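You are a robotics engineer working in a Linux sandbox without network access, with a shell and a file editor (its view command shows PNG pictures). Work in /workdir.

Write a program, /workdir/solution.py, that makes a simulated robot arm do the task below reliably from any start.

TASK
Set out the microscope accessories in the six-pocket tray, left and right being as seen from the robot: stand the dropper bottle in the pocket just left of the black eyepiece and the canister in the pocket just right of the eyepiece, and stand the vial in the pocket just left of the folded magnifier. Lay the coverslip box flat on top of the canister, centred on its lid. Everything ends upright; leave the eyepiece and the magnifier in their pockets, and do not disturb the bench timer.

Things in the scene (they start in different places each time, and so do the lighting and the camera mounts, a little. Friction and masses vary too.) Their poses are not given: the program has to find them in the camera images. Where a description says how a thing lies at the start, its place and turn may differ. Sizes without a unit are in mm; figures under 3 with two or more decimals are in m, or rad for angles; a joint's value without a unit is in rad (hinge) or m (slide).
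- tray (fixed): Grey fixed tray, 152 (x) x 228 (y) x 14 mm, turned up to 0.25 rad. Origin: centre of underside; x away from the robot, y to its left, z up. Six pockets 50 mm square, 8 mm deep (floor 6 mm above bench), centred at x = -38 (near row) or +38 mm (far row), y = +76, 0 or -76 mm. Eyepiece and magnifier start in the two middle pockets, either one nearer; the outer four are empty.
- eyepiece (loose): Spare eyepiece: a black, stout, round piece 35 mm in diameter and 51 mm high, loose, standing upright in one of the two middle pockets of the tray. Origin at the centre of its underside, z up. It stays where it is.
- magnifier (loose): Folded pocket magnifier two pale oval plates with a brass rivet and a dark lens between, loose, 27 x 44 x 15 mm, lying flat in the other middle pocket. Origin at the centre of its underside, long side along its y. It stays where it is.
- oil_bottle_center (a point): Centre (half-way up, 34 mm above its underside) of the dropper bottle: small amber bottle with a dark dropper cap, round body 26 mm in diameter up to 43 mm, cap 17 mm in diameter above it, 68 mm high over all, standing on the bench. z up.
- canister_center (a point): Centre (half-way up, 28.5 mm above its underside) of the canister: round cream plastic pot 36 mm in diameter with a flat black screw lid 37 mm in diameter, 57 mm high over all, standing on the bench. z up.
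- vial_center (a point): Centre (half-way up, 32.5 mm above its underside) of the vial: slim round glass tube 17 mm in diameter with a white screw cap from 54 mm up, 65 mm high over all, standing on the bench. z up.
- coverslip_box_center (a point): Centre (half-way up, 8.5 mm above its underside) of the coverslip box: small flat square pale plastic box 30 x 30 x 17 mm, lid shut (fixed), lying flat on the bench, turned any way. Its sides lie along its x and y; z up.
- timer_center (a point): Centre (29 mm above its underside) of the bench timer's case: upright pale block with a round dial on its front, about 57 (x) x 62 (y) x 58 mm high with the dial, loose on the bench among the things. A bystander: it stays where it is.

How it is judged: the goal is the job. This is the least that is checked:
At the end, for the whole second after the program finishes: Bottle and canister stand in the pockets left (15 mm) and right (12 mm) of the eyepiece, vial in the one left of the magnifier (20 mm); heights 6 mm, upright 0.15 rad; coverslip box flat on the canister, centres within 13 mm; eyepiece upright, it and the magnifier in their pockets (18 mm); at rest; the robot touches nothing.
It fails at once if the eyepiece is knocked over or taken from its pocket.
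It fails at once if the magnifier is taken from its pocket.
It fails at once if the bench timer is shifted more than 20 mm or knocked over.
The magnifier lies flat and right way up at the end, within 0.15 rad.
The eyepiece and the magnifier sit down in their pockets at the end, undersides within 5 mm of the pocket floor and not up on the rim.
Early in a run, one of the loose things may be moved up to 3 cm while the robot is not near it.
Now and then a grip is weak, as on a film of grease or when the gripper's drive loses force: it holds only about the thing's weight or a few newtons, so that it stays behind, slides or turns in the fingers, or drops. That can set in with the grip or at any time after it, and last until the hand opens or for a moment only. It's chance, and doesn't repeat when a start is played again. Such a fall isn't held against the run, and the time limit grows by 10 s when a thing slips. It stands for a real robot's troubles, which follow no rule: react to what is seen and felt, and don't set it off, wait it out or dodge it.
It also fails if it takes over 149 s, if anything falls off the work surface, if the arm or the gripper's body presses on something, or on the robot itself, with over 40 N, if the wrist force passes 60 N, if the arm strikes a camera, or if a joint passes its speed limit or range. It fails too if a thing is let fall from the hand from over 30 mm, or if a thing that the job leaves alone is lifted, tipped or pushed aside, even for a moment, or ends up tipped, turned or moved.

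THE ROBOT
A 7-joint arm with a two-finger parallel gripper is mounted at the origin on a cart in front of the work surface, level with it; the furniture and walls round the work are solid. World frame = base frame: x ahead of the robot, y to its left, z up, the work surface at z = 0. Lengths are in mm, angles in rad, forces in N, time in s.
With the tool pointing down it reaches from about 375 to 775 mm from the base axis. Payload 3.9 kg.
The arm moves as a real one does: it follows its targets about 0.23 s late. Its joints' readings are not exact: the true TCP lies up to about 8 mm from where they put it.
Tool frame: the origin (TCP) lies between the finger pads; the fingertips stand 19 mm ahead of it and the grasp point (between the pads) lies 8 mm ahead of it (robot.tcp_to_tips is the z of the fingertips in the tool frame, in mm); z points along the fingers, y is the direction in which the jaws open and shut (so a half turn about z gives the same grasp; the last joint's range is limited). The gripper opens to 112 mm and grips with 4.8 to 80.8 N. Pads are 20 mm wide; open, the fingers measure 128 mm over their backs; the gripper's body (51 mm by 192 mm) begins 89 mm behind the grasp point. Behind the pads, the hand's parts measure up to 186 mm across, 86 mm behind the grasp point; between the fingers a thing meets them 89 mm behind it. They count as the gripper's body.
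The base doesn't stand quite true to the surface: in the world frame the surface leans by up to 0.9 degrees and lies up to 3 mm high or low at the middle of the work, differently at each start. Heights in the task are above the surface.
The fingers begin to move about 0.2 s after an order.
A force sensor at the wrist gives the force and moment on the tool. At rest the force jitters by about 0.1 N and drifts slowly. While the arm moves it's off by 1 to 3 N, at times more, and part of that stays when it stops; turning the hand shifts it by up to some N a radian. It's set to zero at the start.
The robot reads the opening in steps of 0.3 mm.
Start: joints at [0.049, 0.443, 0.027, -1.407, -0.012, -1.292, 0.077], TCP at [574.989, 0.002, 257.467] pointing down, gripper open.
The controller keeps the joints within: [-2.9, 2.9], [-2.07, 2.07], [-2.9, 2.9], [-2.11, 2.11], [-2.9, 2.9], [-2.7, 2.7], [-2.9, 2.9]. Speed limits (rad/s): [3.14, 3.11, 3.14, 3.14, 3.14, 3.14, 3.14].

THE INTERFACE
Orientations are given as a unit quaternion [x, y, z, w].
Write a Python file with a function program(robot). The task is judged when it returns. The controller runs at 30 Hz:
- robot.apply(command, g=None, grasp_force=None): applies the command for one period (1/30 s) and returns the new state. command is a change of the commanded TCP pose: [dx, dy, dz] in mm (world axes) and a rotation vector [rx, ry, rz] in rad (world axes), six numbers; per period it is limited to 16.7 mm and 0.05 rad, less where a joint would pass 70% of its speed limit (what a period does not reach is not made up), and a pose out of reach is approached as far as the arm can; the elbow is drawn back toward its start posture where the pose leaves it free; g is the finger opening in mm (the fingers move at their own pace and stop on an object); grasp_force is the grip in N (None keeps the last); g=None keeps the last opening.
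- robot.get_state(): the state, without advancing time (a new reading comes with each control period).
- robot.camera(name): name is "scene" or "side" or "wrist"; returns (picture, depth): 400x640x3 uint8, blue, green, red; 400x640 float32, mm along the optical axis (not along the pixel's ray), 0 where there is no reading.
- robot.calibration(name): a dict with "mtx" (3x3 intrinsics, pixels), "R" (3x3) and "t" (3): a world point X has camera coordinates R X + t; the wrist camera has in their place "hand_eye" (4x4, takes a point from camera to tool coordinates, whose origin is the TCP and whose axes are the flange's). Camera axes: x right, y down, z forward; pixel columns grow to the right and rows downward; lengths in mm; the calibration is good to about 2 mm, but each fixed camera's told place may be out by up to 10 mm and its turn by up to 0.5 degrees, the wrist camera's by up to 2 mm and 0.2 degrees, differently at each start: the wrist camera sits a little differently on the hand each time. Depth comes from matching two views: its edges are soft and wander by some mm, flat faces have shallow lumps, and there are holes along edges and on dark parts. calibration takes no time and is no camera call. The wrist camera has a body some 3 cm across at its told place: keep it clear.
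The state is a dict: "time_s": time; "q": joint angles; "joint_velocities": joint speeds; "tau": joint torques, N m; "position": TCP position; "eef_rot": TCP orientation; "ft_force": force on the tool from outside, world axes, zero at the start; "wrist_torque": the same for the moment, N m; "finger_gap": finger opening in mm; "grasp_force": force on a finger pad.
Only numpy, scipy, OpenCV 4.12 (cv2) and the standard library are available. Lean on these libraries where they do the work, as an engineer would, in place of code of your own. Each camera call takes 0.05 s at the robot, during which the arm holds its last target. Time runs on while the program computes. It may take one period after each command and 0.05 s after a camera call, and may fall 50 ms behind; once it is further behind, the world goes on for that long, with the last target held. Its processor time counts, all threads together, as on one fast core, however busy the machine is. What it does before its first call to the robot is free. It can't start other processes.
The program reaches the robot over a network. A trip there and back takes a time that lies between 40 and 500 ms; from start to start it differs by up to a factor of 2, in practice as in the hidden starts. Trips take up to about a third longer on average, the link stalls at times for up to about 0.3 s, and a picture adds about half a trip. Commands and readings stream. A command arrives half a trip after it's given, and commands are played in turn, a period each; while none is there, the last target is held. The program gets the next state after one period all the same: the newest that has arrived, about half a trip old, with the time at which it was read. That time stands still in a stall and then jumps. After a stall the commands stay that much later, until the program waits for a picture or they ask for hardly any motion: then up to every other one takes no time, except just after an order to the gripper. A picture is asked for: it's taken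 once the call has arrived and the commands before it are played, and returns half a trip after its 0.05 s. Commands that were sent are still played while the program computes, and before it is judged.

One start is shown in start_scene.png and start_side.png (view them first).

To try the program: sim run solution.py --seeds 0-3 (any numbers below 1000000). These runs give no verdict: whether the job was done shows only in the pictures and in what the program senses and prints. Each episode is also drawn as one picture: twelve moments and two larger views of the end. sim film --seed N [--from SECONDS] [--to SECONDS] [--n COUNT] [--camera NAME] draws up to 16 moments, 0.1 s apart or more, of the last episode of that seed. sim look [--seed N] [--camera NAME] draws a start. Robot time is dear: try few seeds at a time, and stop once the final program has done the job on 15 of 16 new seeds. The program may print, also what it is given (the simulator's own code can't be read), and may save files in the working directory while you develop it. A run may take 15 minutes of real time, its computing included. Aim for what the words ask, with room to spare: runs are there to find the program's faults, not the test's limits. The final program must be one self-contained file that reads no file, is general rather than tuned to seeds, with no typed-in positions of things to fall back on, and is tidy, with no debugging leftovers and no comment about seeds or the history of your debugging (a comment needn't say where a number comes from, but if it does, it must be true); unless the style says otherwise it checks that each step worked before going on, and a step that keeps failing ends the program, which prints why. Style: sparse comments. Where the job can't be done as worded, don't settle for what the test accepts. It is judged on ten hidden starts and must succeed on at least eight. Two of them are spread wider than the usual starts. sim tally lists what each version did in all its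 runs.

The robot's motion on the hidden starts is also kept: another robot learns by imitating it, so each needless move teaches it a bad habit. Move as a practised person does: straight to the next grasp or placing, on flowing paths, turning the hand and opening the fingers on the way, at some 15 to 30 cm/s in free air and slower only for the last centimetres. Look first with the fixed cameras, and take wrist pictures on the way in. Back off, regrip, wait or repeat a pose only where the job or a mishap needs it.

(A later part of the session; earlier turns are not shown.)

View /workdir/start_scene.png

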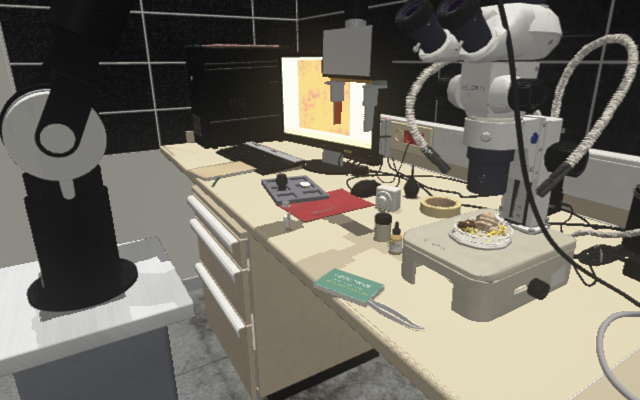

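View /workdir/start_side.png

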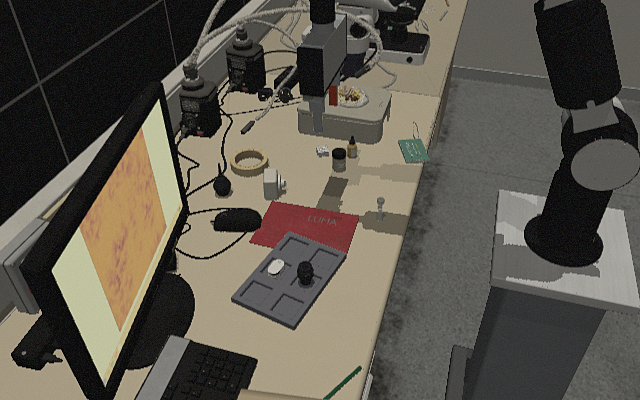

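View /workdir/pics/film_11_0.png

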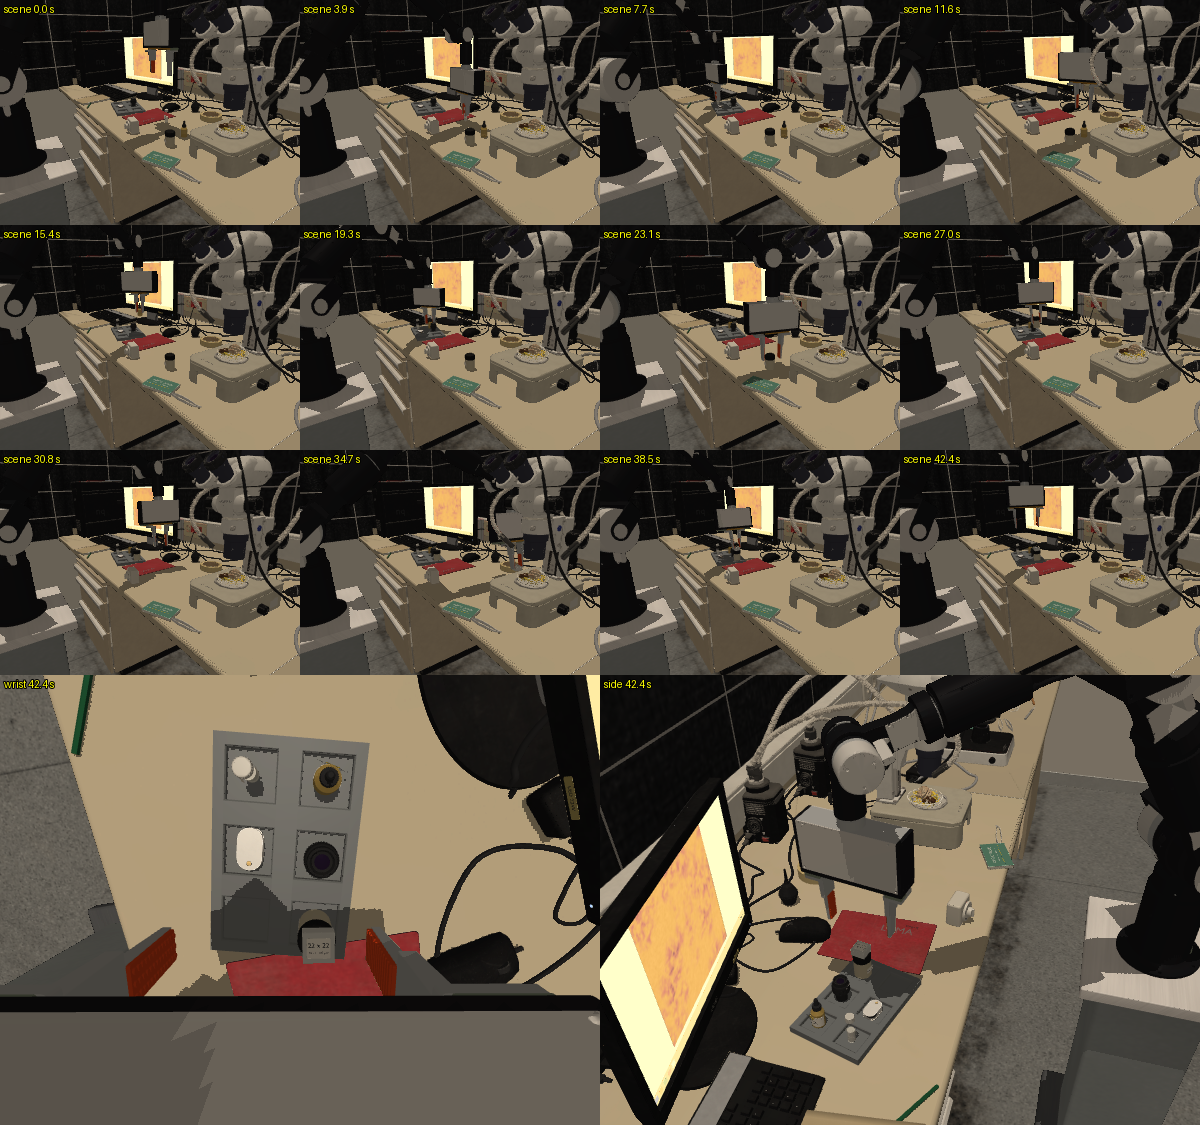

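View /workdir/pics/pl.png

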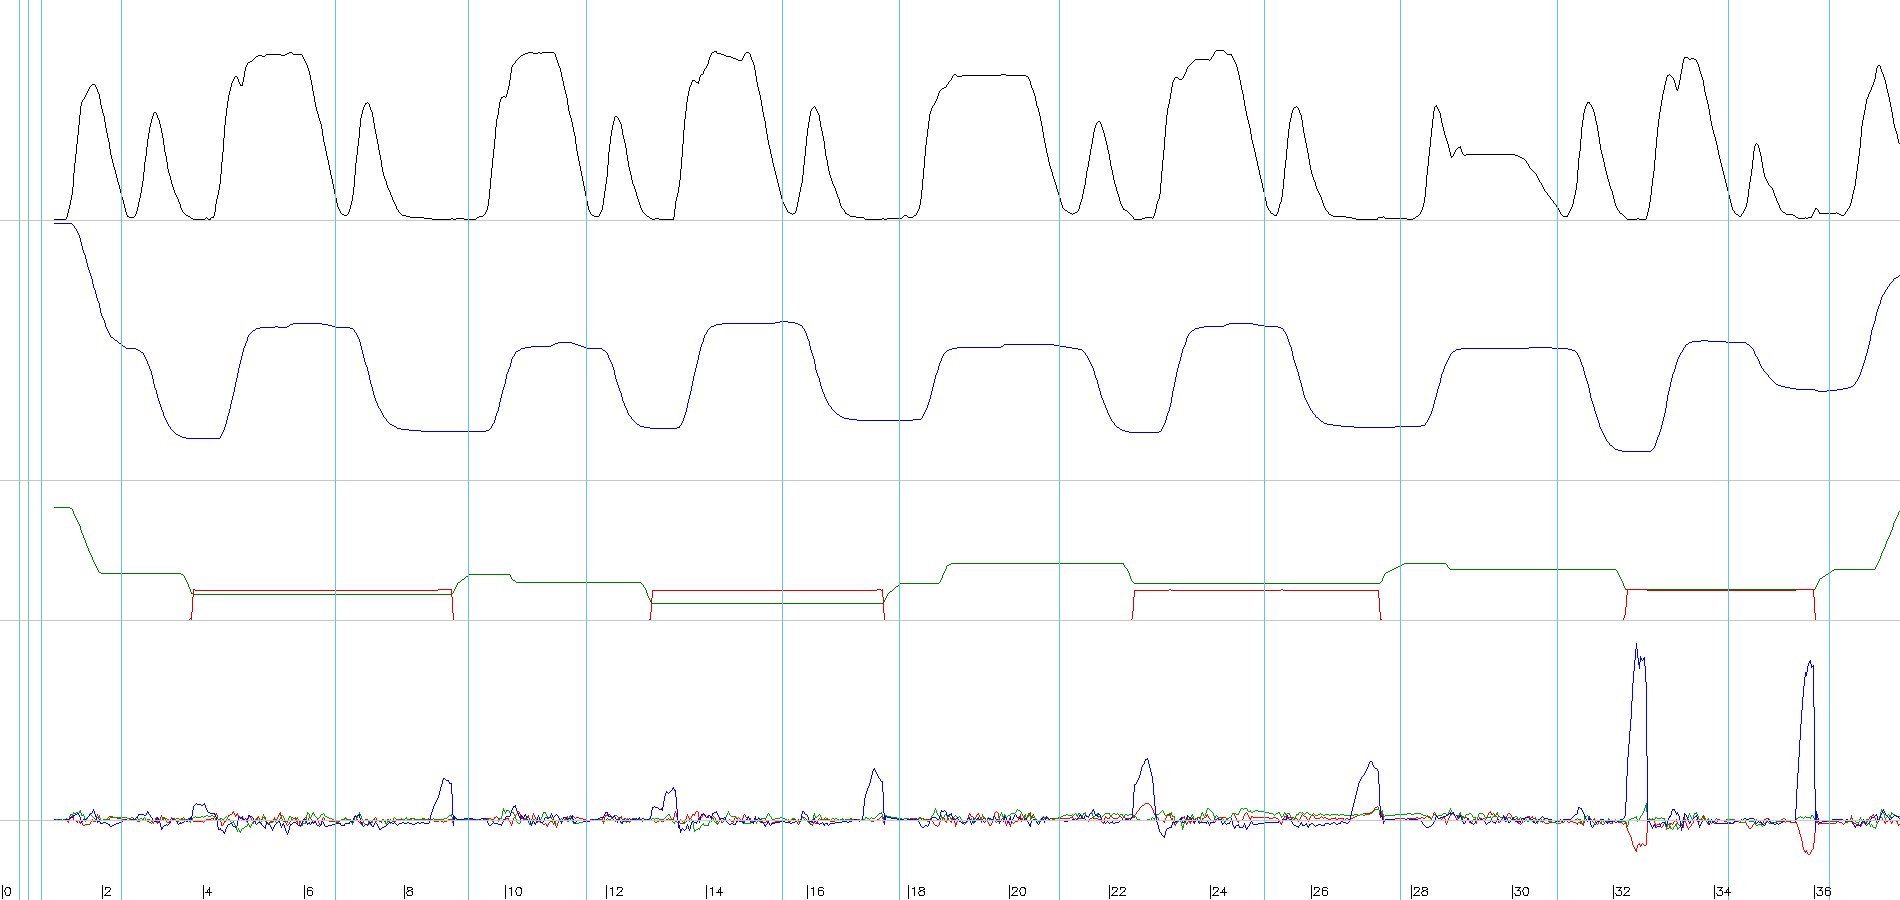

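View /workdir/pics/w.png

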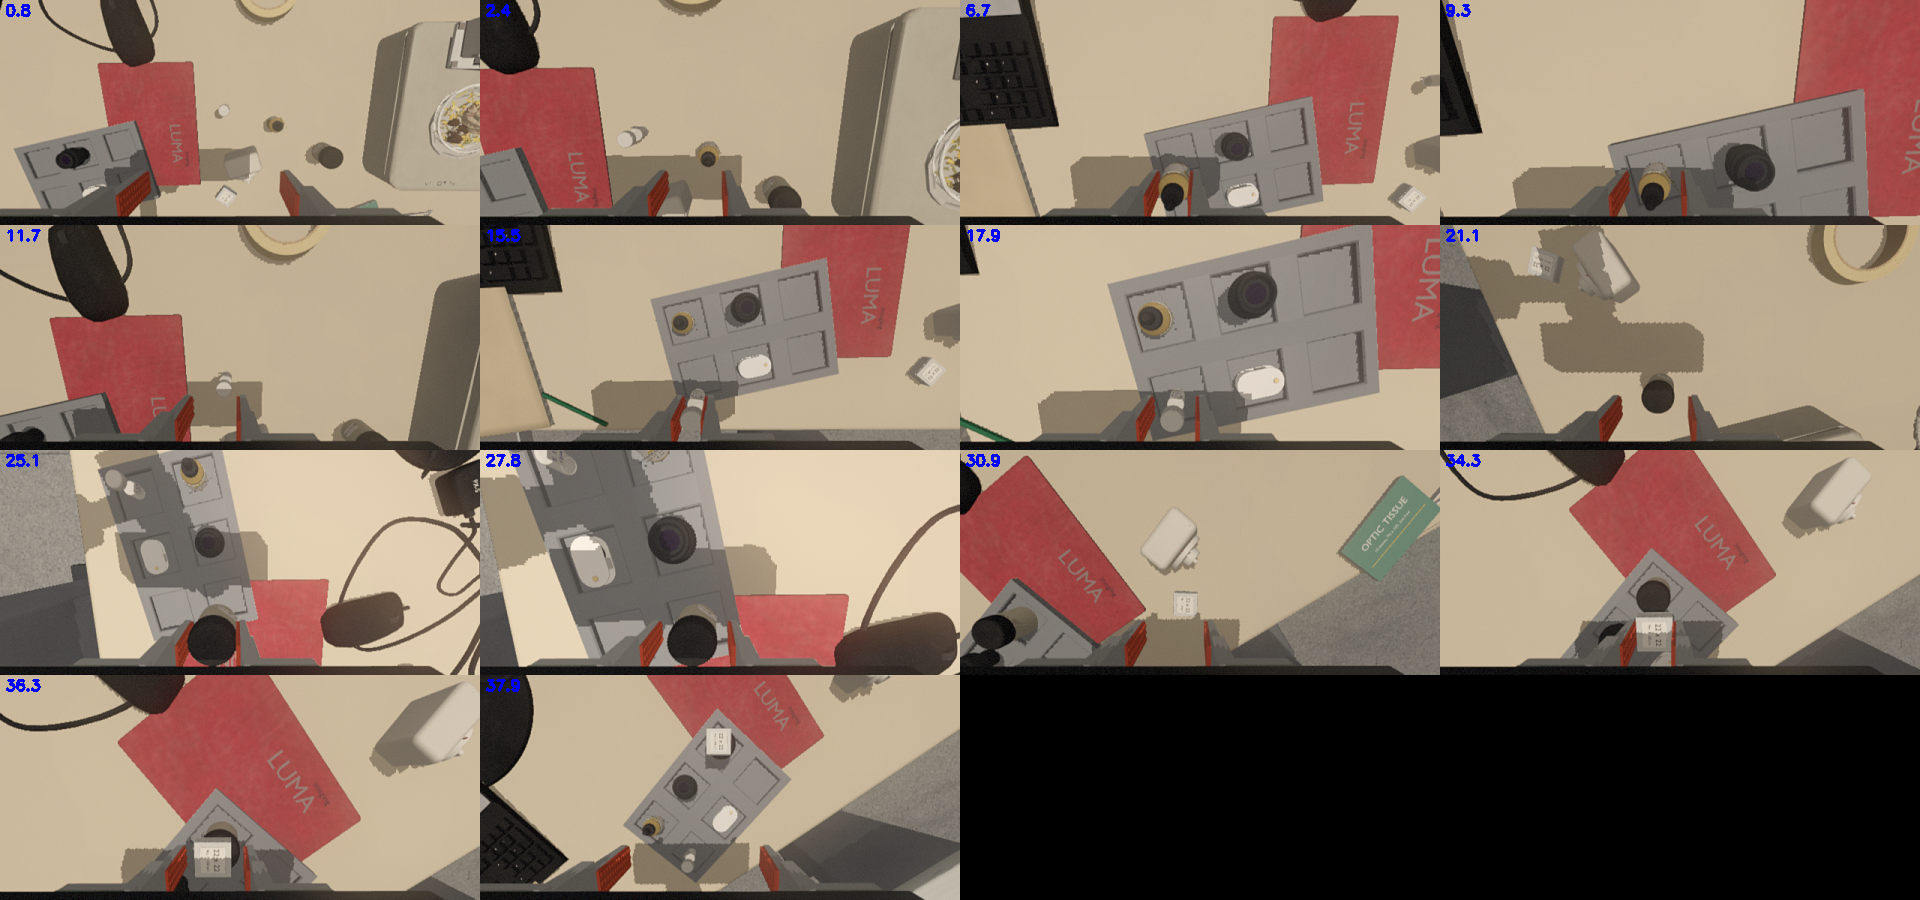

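```bash
cd /workdir; cat > rp.py <<'E'
import pickle,numpy as np,cv2,solution as S
np.set_printoptions(precision=2,suppress=True,linewidth=200)
class Fake:
    def __init__(s,cal,st):s.cal=cal;s.st=st;s.p=None
    def get_state(s):return s.st
    def calibration(s,n):return s.cal[n]
    def camera(s,n):s.st=s.p['b'];return s.p['im']
def load(f):
    L,P,cal=pickle.load(open(f,'rb'));r=Fake(cal,P[0]['a']);arm=S.Arm(r)
    def view(t):
        r.p=min([p for p in P if p['n']=='wrist'],key=lambda p:abs(p['b']['time_s']-t));r.st=r.p['a'];return arm.wrist_view()
    arm.centre_camera(view(0));return L,P,view
def hand_plot(vw,kind,holds):
    pos,R=vw.hand;T=(vw.points-pos)@R;m=(abs(T[:,1])<S.SHAPES[kind].radius-3)&(abs(T[:,0])<50)&(T[:,2]<70)&(T[:,2]>-50)
    im=np.full((600,500,3),(255,200,150),np.uint8);f=lambda x,z:(int(250+5*x),int(250+5*z))
    for q,c in zip(T[m],vw.colour[m]):cv2.circle(im,f(q[0],q[2]),1,c.tolist(),-1)
    for h,c in zip(holds,[(0,0,255),(0,150,0)]):
        if h is None: continue
        a=S.attitude(0,h.tilt).T@S.UP;n=np.cross([0,1,0],a)
        for r,lo,hi in S.SHAPES[kind].parts: cv2.polylines(im,[np.array([f(*(h.base+a*z+n*x)[[0,2]]) for x,z in((r,lo),(r,hi),(-r,hi),(-r,lo))])],True,c)
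    return im
E
python3 - <<'E'
from rp import *
L,P,view=load('d/r_504_265.pkl')
for l in L:
    if 31.8<l['time_s']<32.8 or 35<l['time_s']<36.2: print(round(l['time_s'],2),l['cmd'][:3],l['position'],l['ft_force'],round(l['finger_gap'],1))
ims=[]
for t,k,b in((15.5,'vial',[-.7,0,47.36]),(6.6,'bottle',[-.56,0,37.3]),(34.3,'box',[-.44,0,23.4]),(36.3,'box',[-.44,0,23.4])):
    vw=view(t);h=S.Hold(np.array(b),0,0);ims.append(hand_plot(vw,k,[h,S.pose_in_hand(vw,k,h,66)]))
cv2.imwrite('pics/h.png',np.hstack(ims))
E
```

View /workdir/pics/h.png

```text
31.82 [459.18   2.97  27.  ] [460.74   2.36  48.64] [-0.75 -0.12  0.06] 50.1
31.86 [459.18   2.97  27.  ] [460.61   2.46  44.48] [-0.58 -0.34 -0.09] 50.1
31.88 [459.18   2.97  27.  ] [460.55   2.49  42.27] [-0.28 -0.27 -0.18] 50.1
31.93 [459.18   2.97  27.  ] [460.43   2.53  38.98] [-0.23 -0.26 -0.6 ] 50.1
31.95 [459.18   2.97  27.  ] [460.35   2.56  37.23] [-0.49  0.21 -0.29] 50.1
31.99 [459.18   2.97  27.  ] [460.19   2.6   34.73] [-0.55 -0.18 -0.26] 50.1
32.02 [459.18   2.97  27.  ] [460.08   2.62  33.49] [-0.51 -0.13 -0.42] 50.1
32.04 [459.18   2.97  27.  ] [459.99   2.65  32.44] [-0.23 -0.2  -0.17] 50.1
32.09 [459.18   2.97  27.  ] [459.85   2.68  30.85] [-0.45  0.02 -0.35] 50.1
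32.12 [459.18   2.97  27.  ] [459.81   2.7   30.12] [-0.28 -0.3  -0.23] 48.5
32.15 [459.18   2.97  27.  ] [459.79   2.72  29.69] [-0.38 -0.2  -0.22] 46.6
32.19 [459.18   2.97  27.  ] [459.78   2.79  29.17] [-0.38 -0.18  0.06] 42.3
32.23 [459.18   2.97  27.  ] [459.78   2.86  28.86] [-0.5  -0.26  0.02] 38.5
32.25 [459.18   2.97  27.  ] [459.75   2.93  28.68] [-0.8  -0.3   0.18] 35.5
32.29 [459.18   2.97  27.  ] [459.74   3.04  28.45] [-0.36 -0.15  0.67] 30.4
32.33 [459.18   2.97  27.  ] [459.74   3.05  28.41] [-1.61 -1.02  9.38] 30.4
32.36 [459.18   2.97  27.  ] [459.74   3.04  28.39] [-2.4   0.15 13.67] 30.4
32.39 [459.18   2.97  27.68] [459.75   3.04  28.37] [-2.98  0.21 17.74] 30.4
32.42 [459.18   2.97  28.97] [459.75   3.04  28.35] [-3.9   0.31 21.78] 30.4
32.46 [459.18   2.97  30.45] [459.76   3.03  28.33] [-4.71  0.48 25.75] 30.4
32.49 [459.18   2.97  31.94] [459.77   3.03  28.31] [-5.21  0.55 29.4 ] 30.4
32.52 [459.18   2.97  33.83] [459.79   3.02  28.27] [-4.28 -0.24 27.65] 30.4
32.55 [459.18   2.97  36.56] [459.81   3.01  28.22] [-3.86  0.1  25.25] 30.4
32.58 [459.18   2.97  40.14] [459.82   3.01  28.19] [-4.34  0.66 27.24] 30.4
32.62 [459.18   2.97  44.59] [459.83   3.    28.14] [-3.94  0.98 26.53] 30.4
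32.66 [459.18   2.97  49.9 ] [459.84   3.    28.14] [-4.17  1.82 27.03] 30.4
32.69 [459.18   2.97  56.07] [459.84   3.    28.17] [-4.    2.73 21.68] 30.4
32.73 [459.18   2.97  63.1 ] [459.87   2.94  28.28] [-0.19  0.05 -0.3 ] 30.4
32.76 [459.18   2.97  70.98] [459.75   2.78  28.7 ] [ 0.18  0.01 -0.17] 30.4
32.79 [459.18   2.97  79.73] [458.95   2.67  29.57] [-0.1   0.06 -0.84] 30.4
35.01 [557.01 195.77  91.63] [555.33 197.58 111.28] [-0.72 -1.03 -0.72] 30.4
35.05 [557.01 195.77  91.17] [557.02 197.34 108.31] [ 0.09 -0.58 -0.87] 30.4
35.08 [557.01 195.77  91.09] [557.86 197.28 106.76] [ 0.31 -0.29 -0.39] 30.4
35.12 [557.01 195.77  91.01] [558.56 197.09 104.23] [ 0.18 -0.44  0.05] 30.4
35.15 [557.01 195.77  90.93] [558.64 196.88 102.26] [ 0.01 -0.61 -0.28] 30.4
35.18 [557.01 195.77  90.85] [558.52 196.67 100.39] [-0.37 -0.5  -0.61] 30.4
35.22 [557.01 195.77  90.77] [558.35 196.48  98.68] [-0.55 -0.46 -0.45] 30.4
35.25 [557.01 195.77  90.69] [558.16 196.34  97.17] [-0.46 -0.47 -0.68] 30.4
35.28 [557.01 195.77  90.61] [558.   196.23  95.92] [-0.4  -0.23 -0.58] 30.4
35.32 [557.01 195.77  90.53] [557.88 196.15  94.92] [-0.01 -0.26 -0.68] 30.4
35.34 [557.01 195.77  90.45] [557.81 196.11  94.32] [-0.27 -0.11 -0.52] 30.4
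35.38 [557.01 195.77  90.37] [557.74 196.05  93.56] [-0.28  0.07 -0.45] 30.4
35.42 [557.01 195.77  90.29] [557.7  196.03  93.11] [-0.3   0.21 -0.26] 30.4
35.45 [557.01 195.77  90.21] [557.68 196.    92.76] [-0.43  0.04  0.03] 30.4
35.48 [557.01 195.77  90.13] [557.65 195.97  92.44] [-0.26 -0.15 -0.02] 30.4
35.52 [557.01 195.77  90.05] [557.61 195.93  92.13] [-0.3  -0.29 -0.12] 30.4
35.55 [557.01 195.77  89.97] [557.55 195.89  91.84] [-0.38 -0.16 -0.22] 30.4
35.58 [557.01 195.77  89.89] [557.5  195.86  91.56] [-0.45 -0.14 -0.16] 30.4
35.62 [557.01 195.77  89.81] [557.44 195.82  91.29] [-0.36 -0.1  -0.14] 30.4
35.65 [557.01 195.77  89.73] [557.38 195.79  91.04] [-0.4  -0.28 -0.27] 30.4
35.67 [557.01 195.77  89.65] [557.41 195.79  90.92] [-0.46  0.24  3.84] 30.4
35.71 [557.41 195.79  90.92] [557.5  195.82  90.86] [-1.34  0.38  9.01] 30.4
35.75 [557.41 195.79  90.92] [557.62 195.85  90.82] [-2.59  0.58 14.78] 30.4
35.77 [557.41 195.79  90.92] [557.68 195.85  90.79] [-3.14  0.47 17.21] 30.4
35.82 [557.41 195.79  90.92] [557.79 195.8   90.75] [-4.98  0.29 21.55] 30.4
35.85 [557.41 195.79  90.92] [557.89 195.78  90.69] [-5.36  0.61 24.51] 30.4
35.88 [557.41 195.79  90.92] [557.98 195.78  90.6 ] [-5.12  0.46 24.02] 30.4
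35.91 [557.41 195.79  90.92] [558.06 195.8   90.6 ] [-5.79  0.48 26.06] 30.4
35.95 [557.41 195.79  90.92] [558.19 195.77  90.5 ] [-5.65  0.32 26.51] 30.4
35.98 [557.41 195.79  90.92] [558.28 195.76  90.41] [-5.1   0.72 25.34] 30.4
36.02 [557.41 195.79  90.92] [558.4  195.76  90.37] [-4.8   0.67 25.81] 30.4
36.05 [557.41 195.79  90.92] [558.12 195.71  89.68] [-1.27 -0.42 -1.78] 31.7
36.08 [557.41 195.79  90.92] [557.74 195.67  89.43] [0.25 0.2  1.43] 33.9
36.11 [557.41 195.79  90.92] [557.22 195.56  88.96] [-0.75 -0.29 -0.11] 37.1
36.14 [557.41 195.79  90.92] [556.99 195.49  88.67] [-0.64 -0.04 -0.41] 40.9
```

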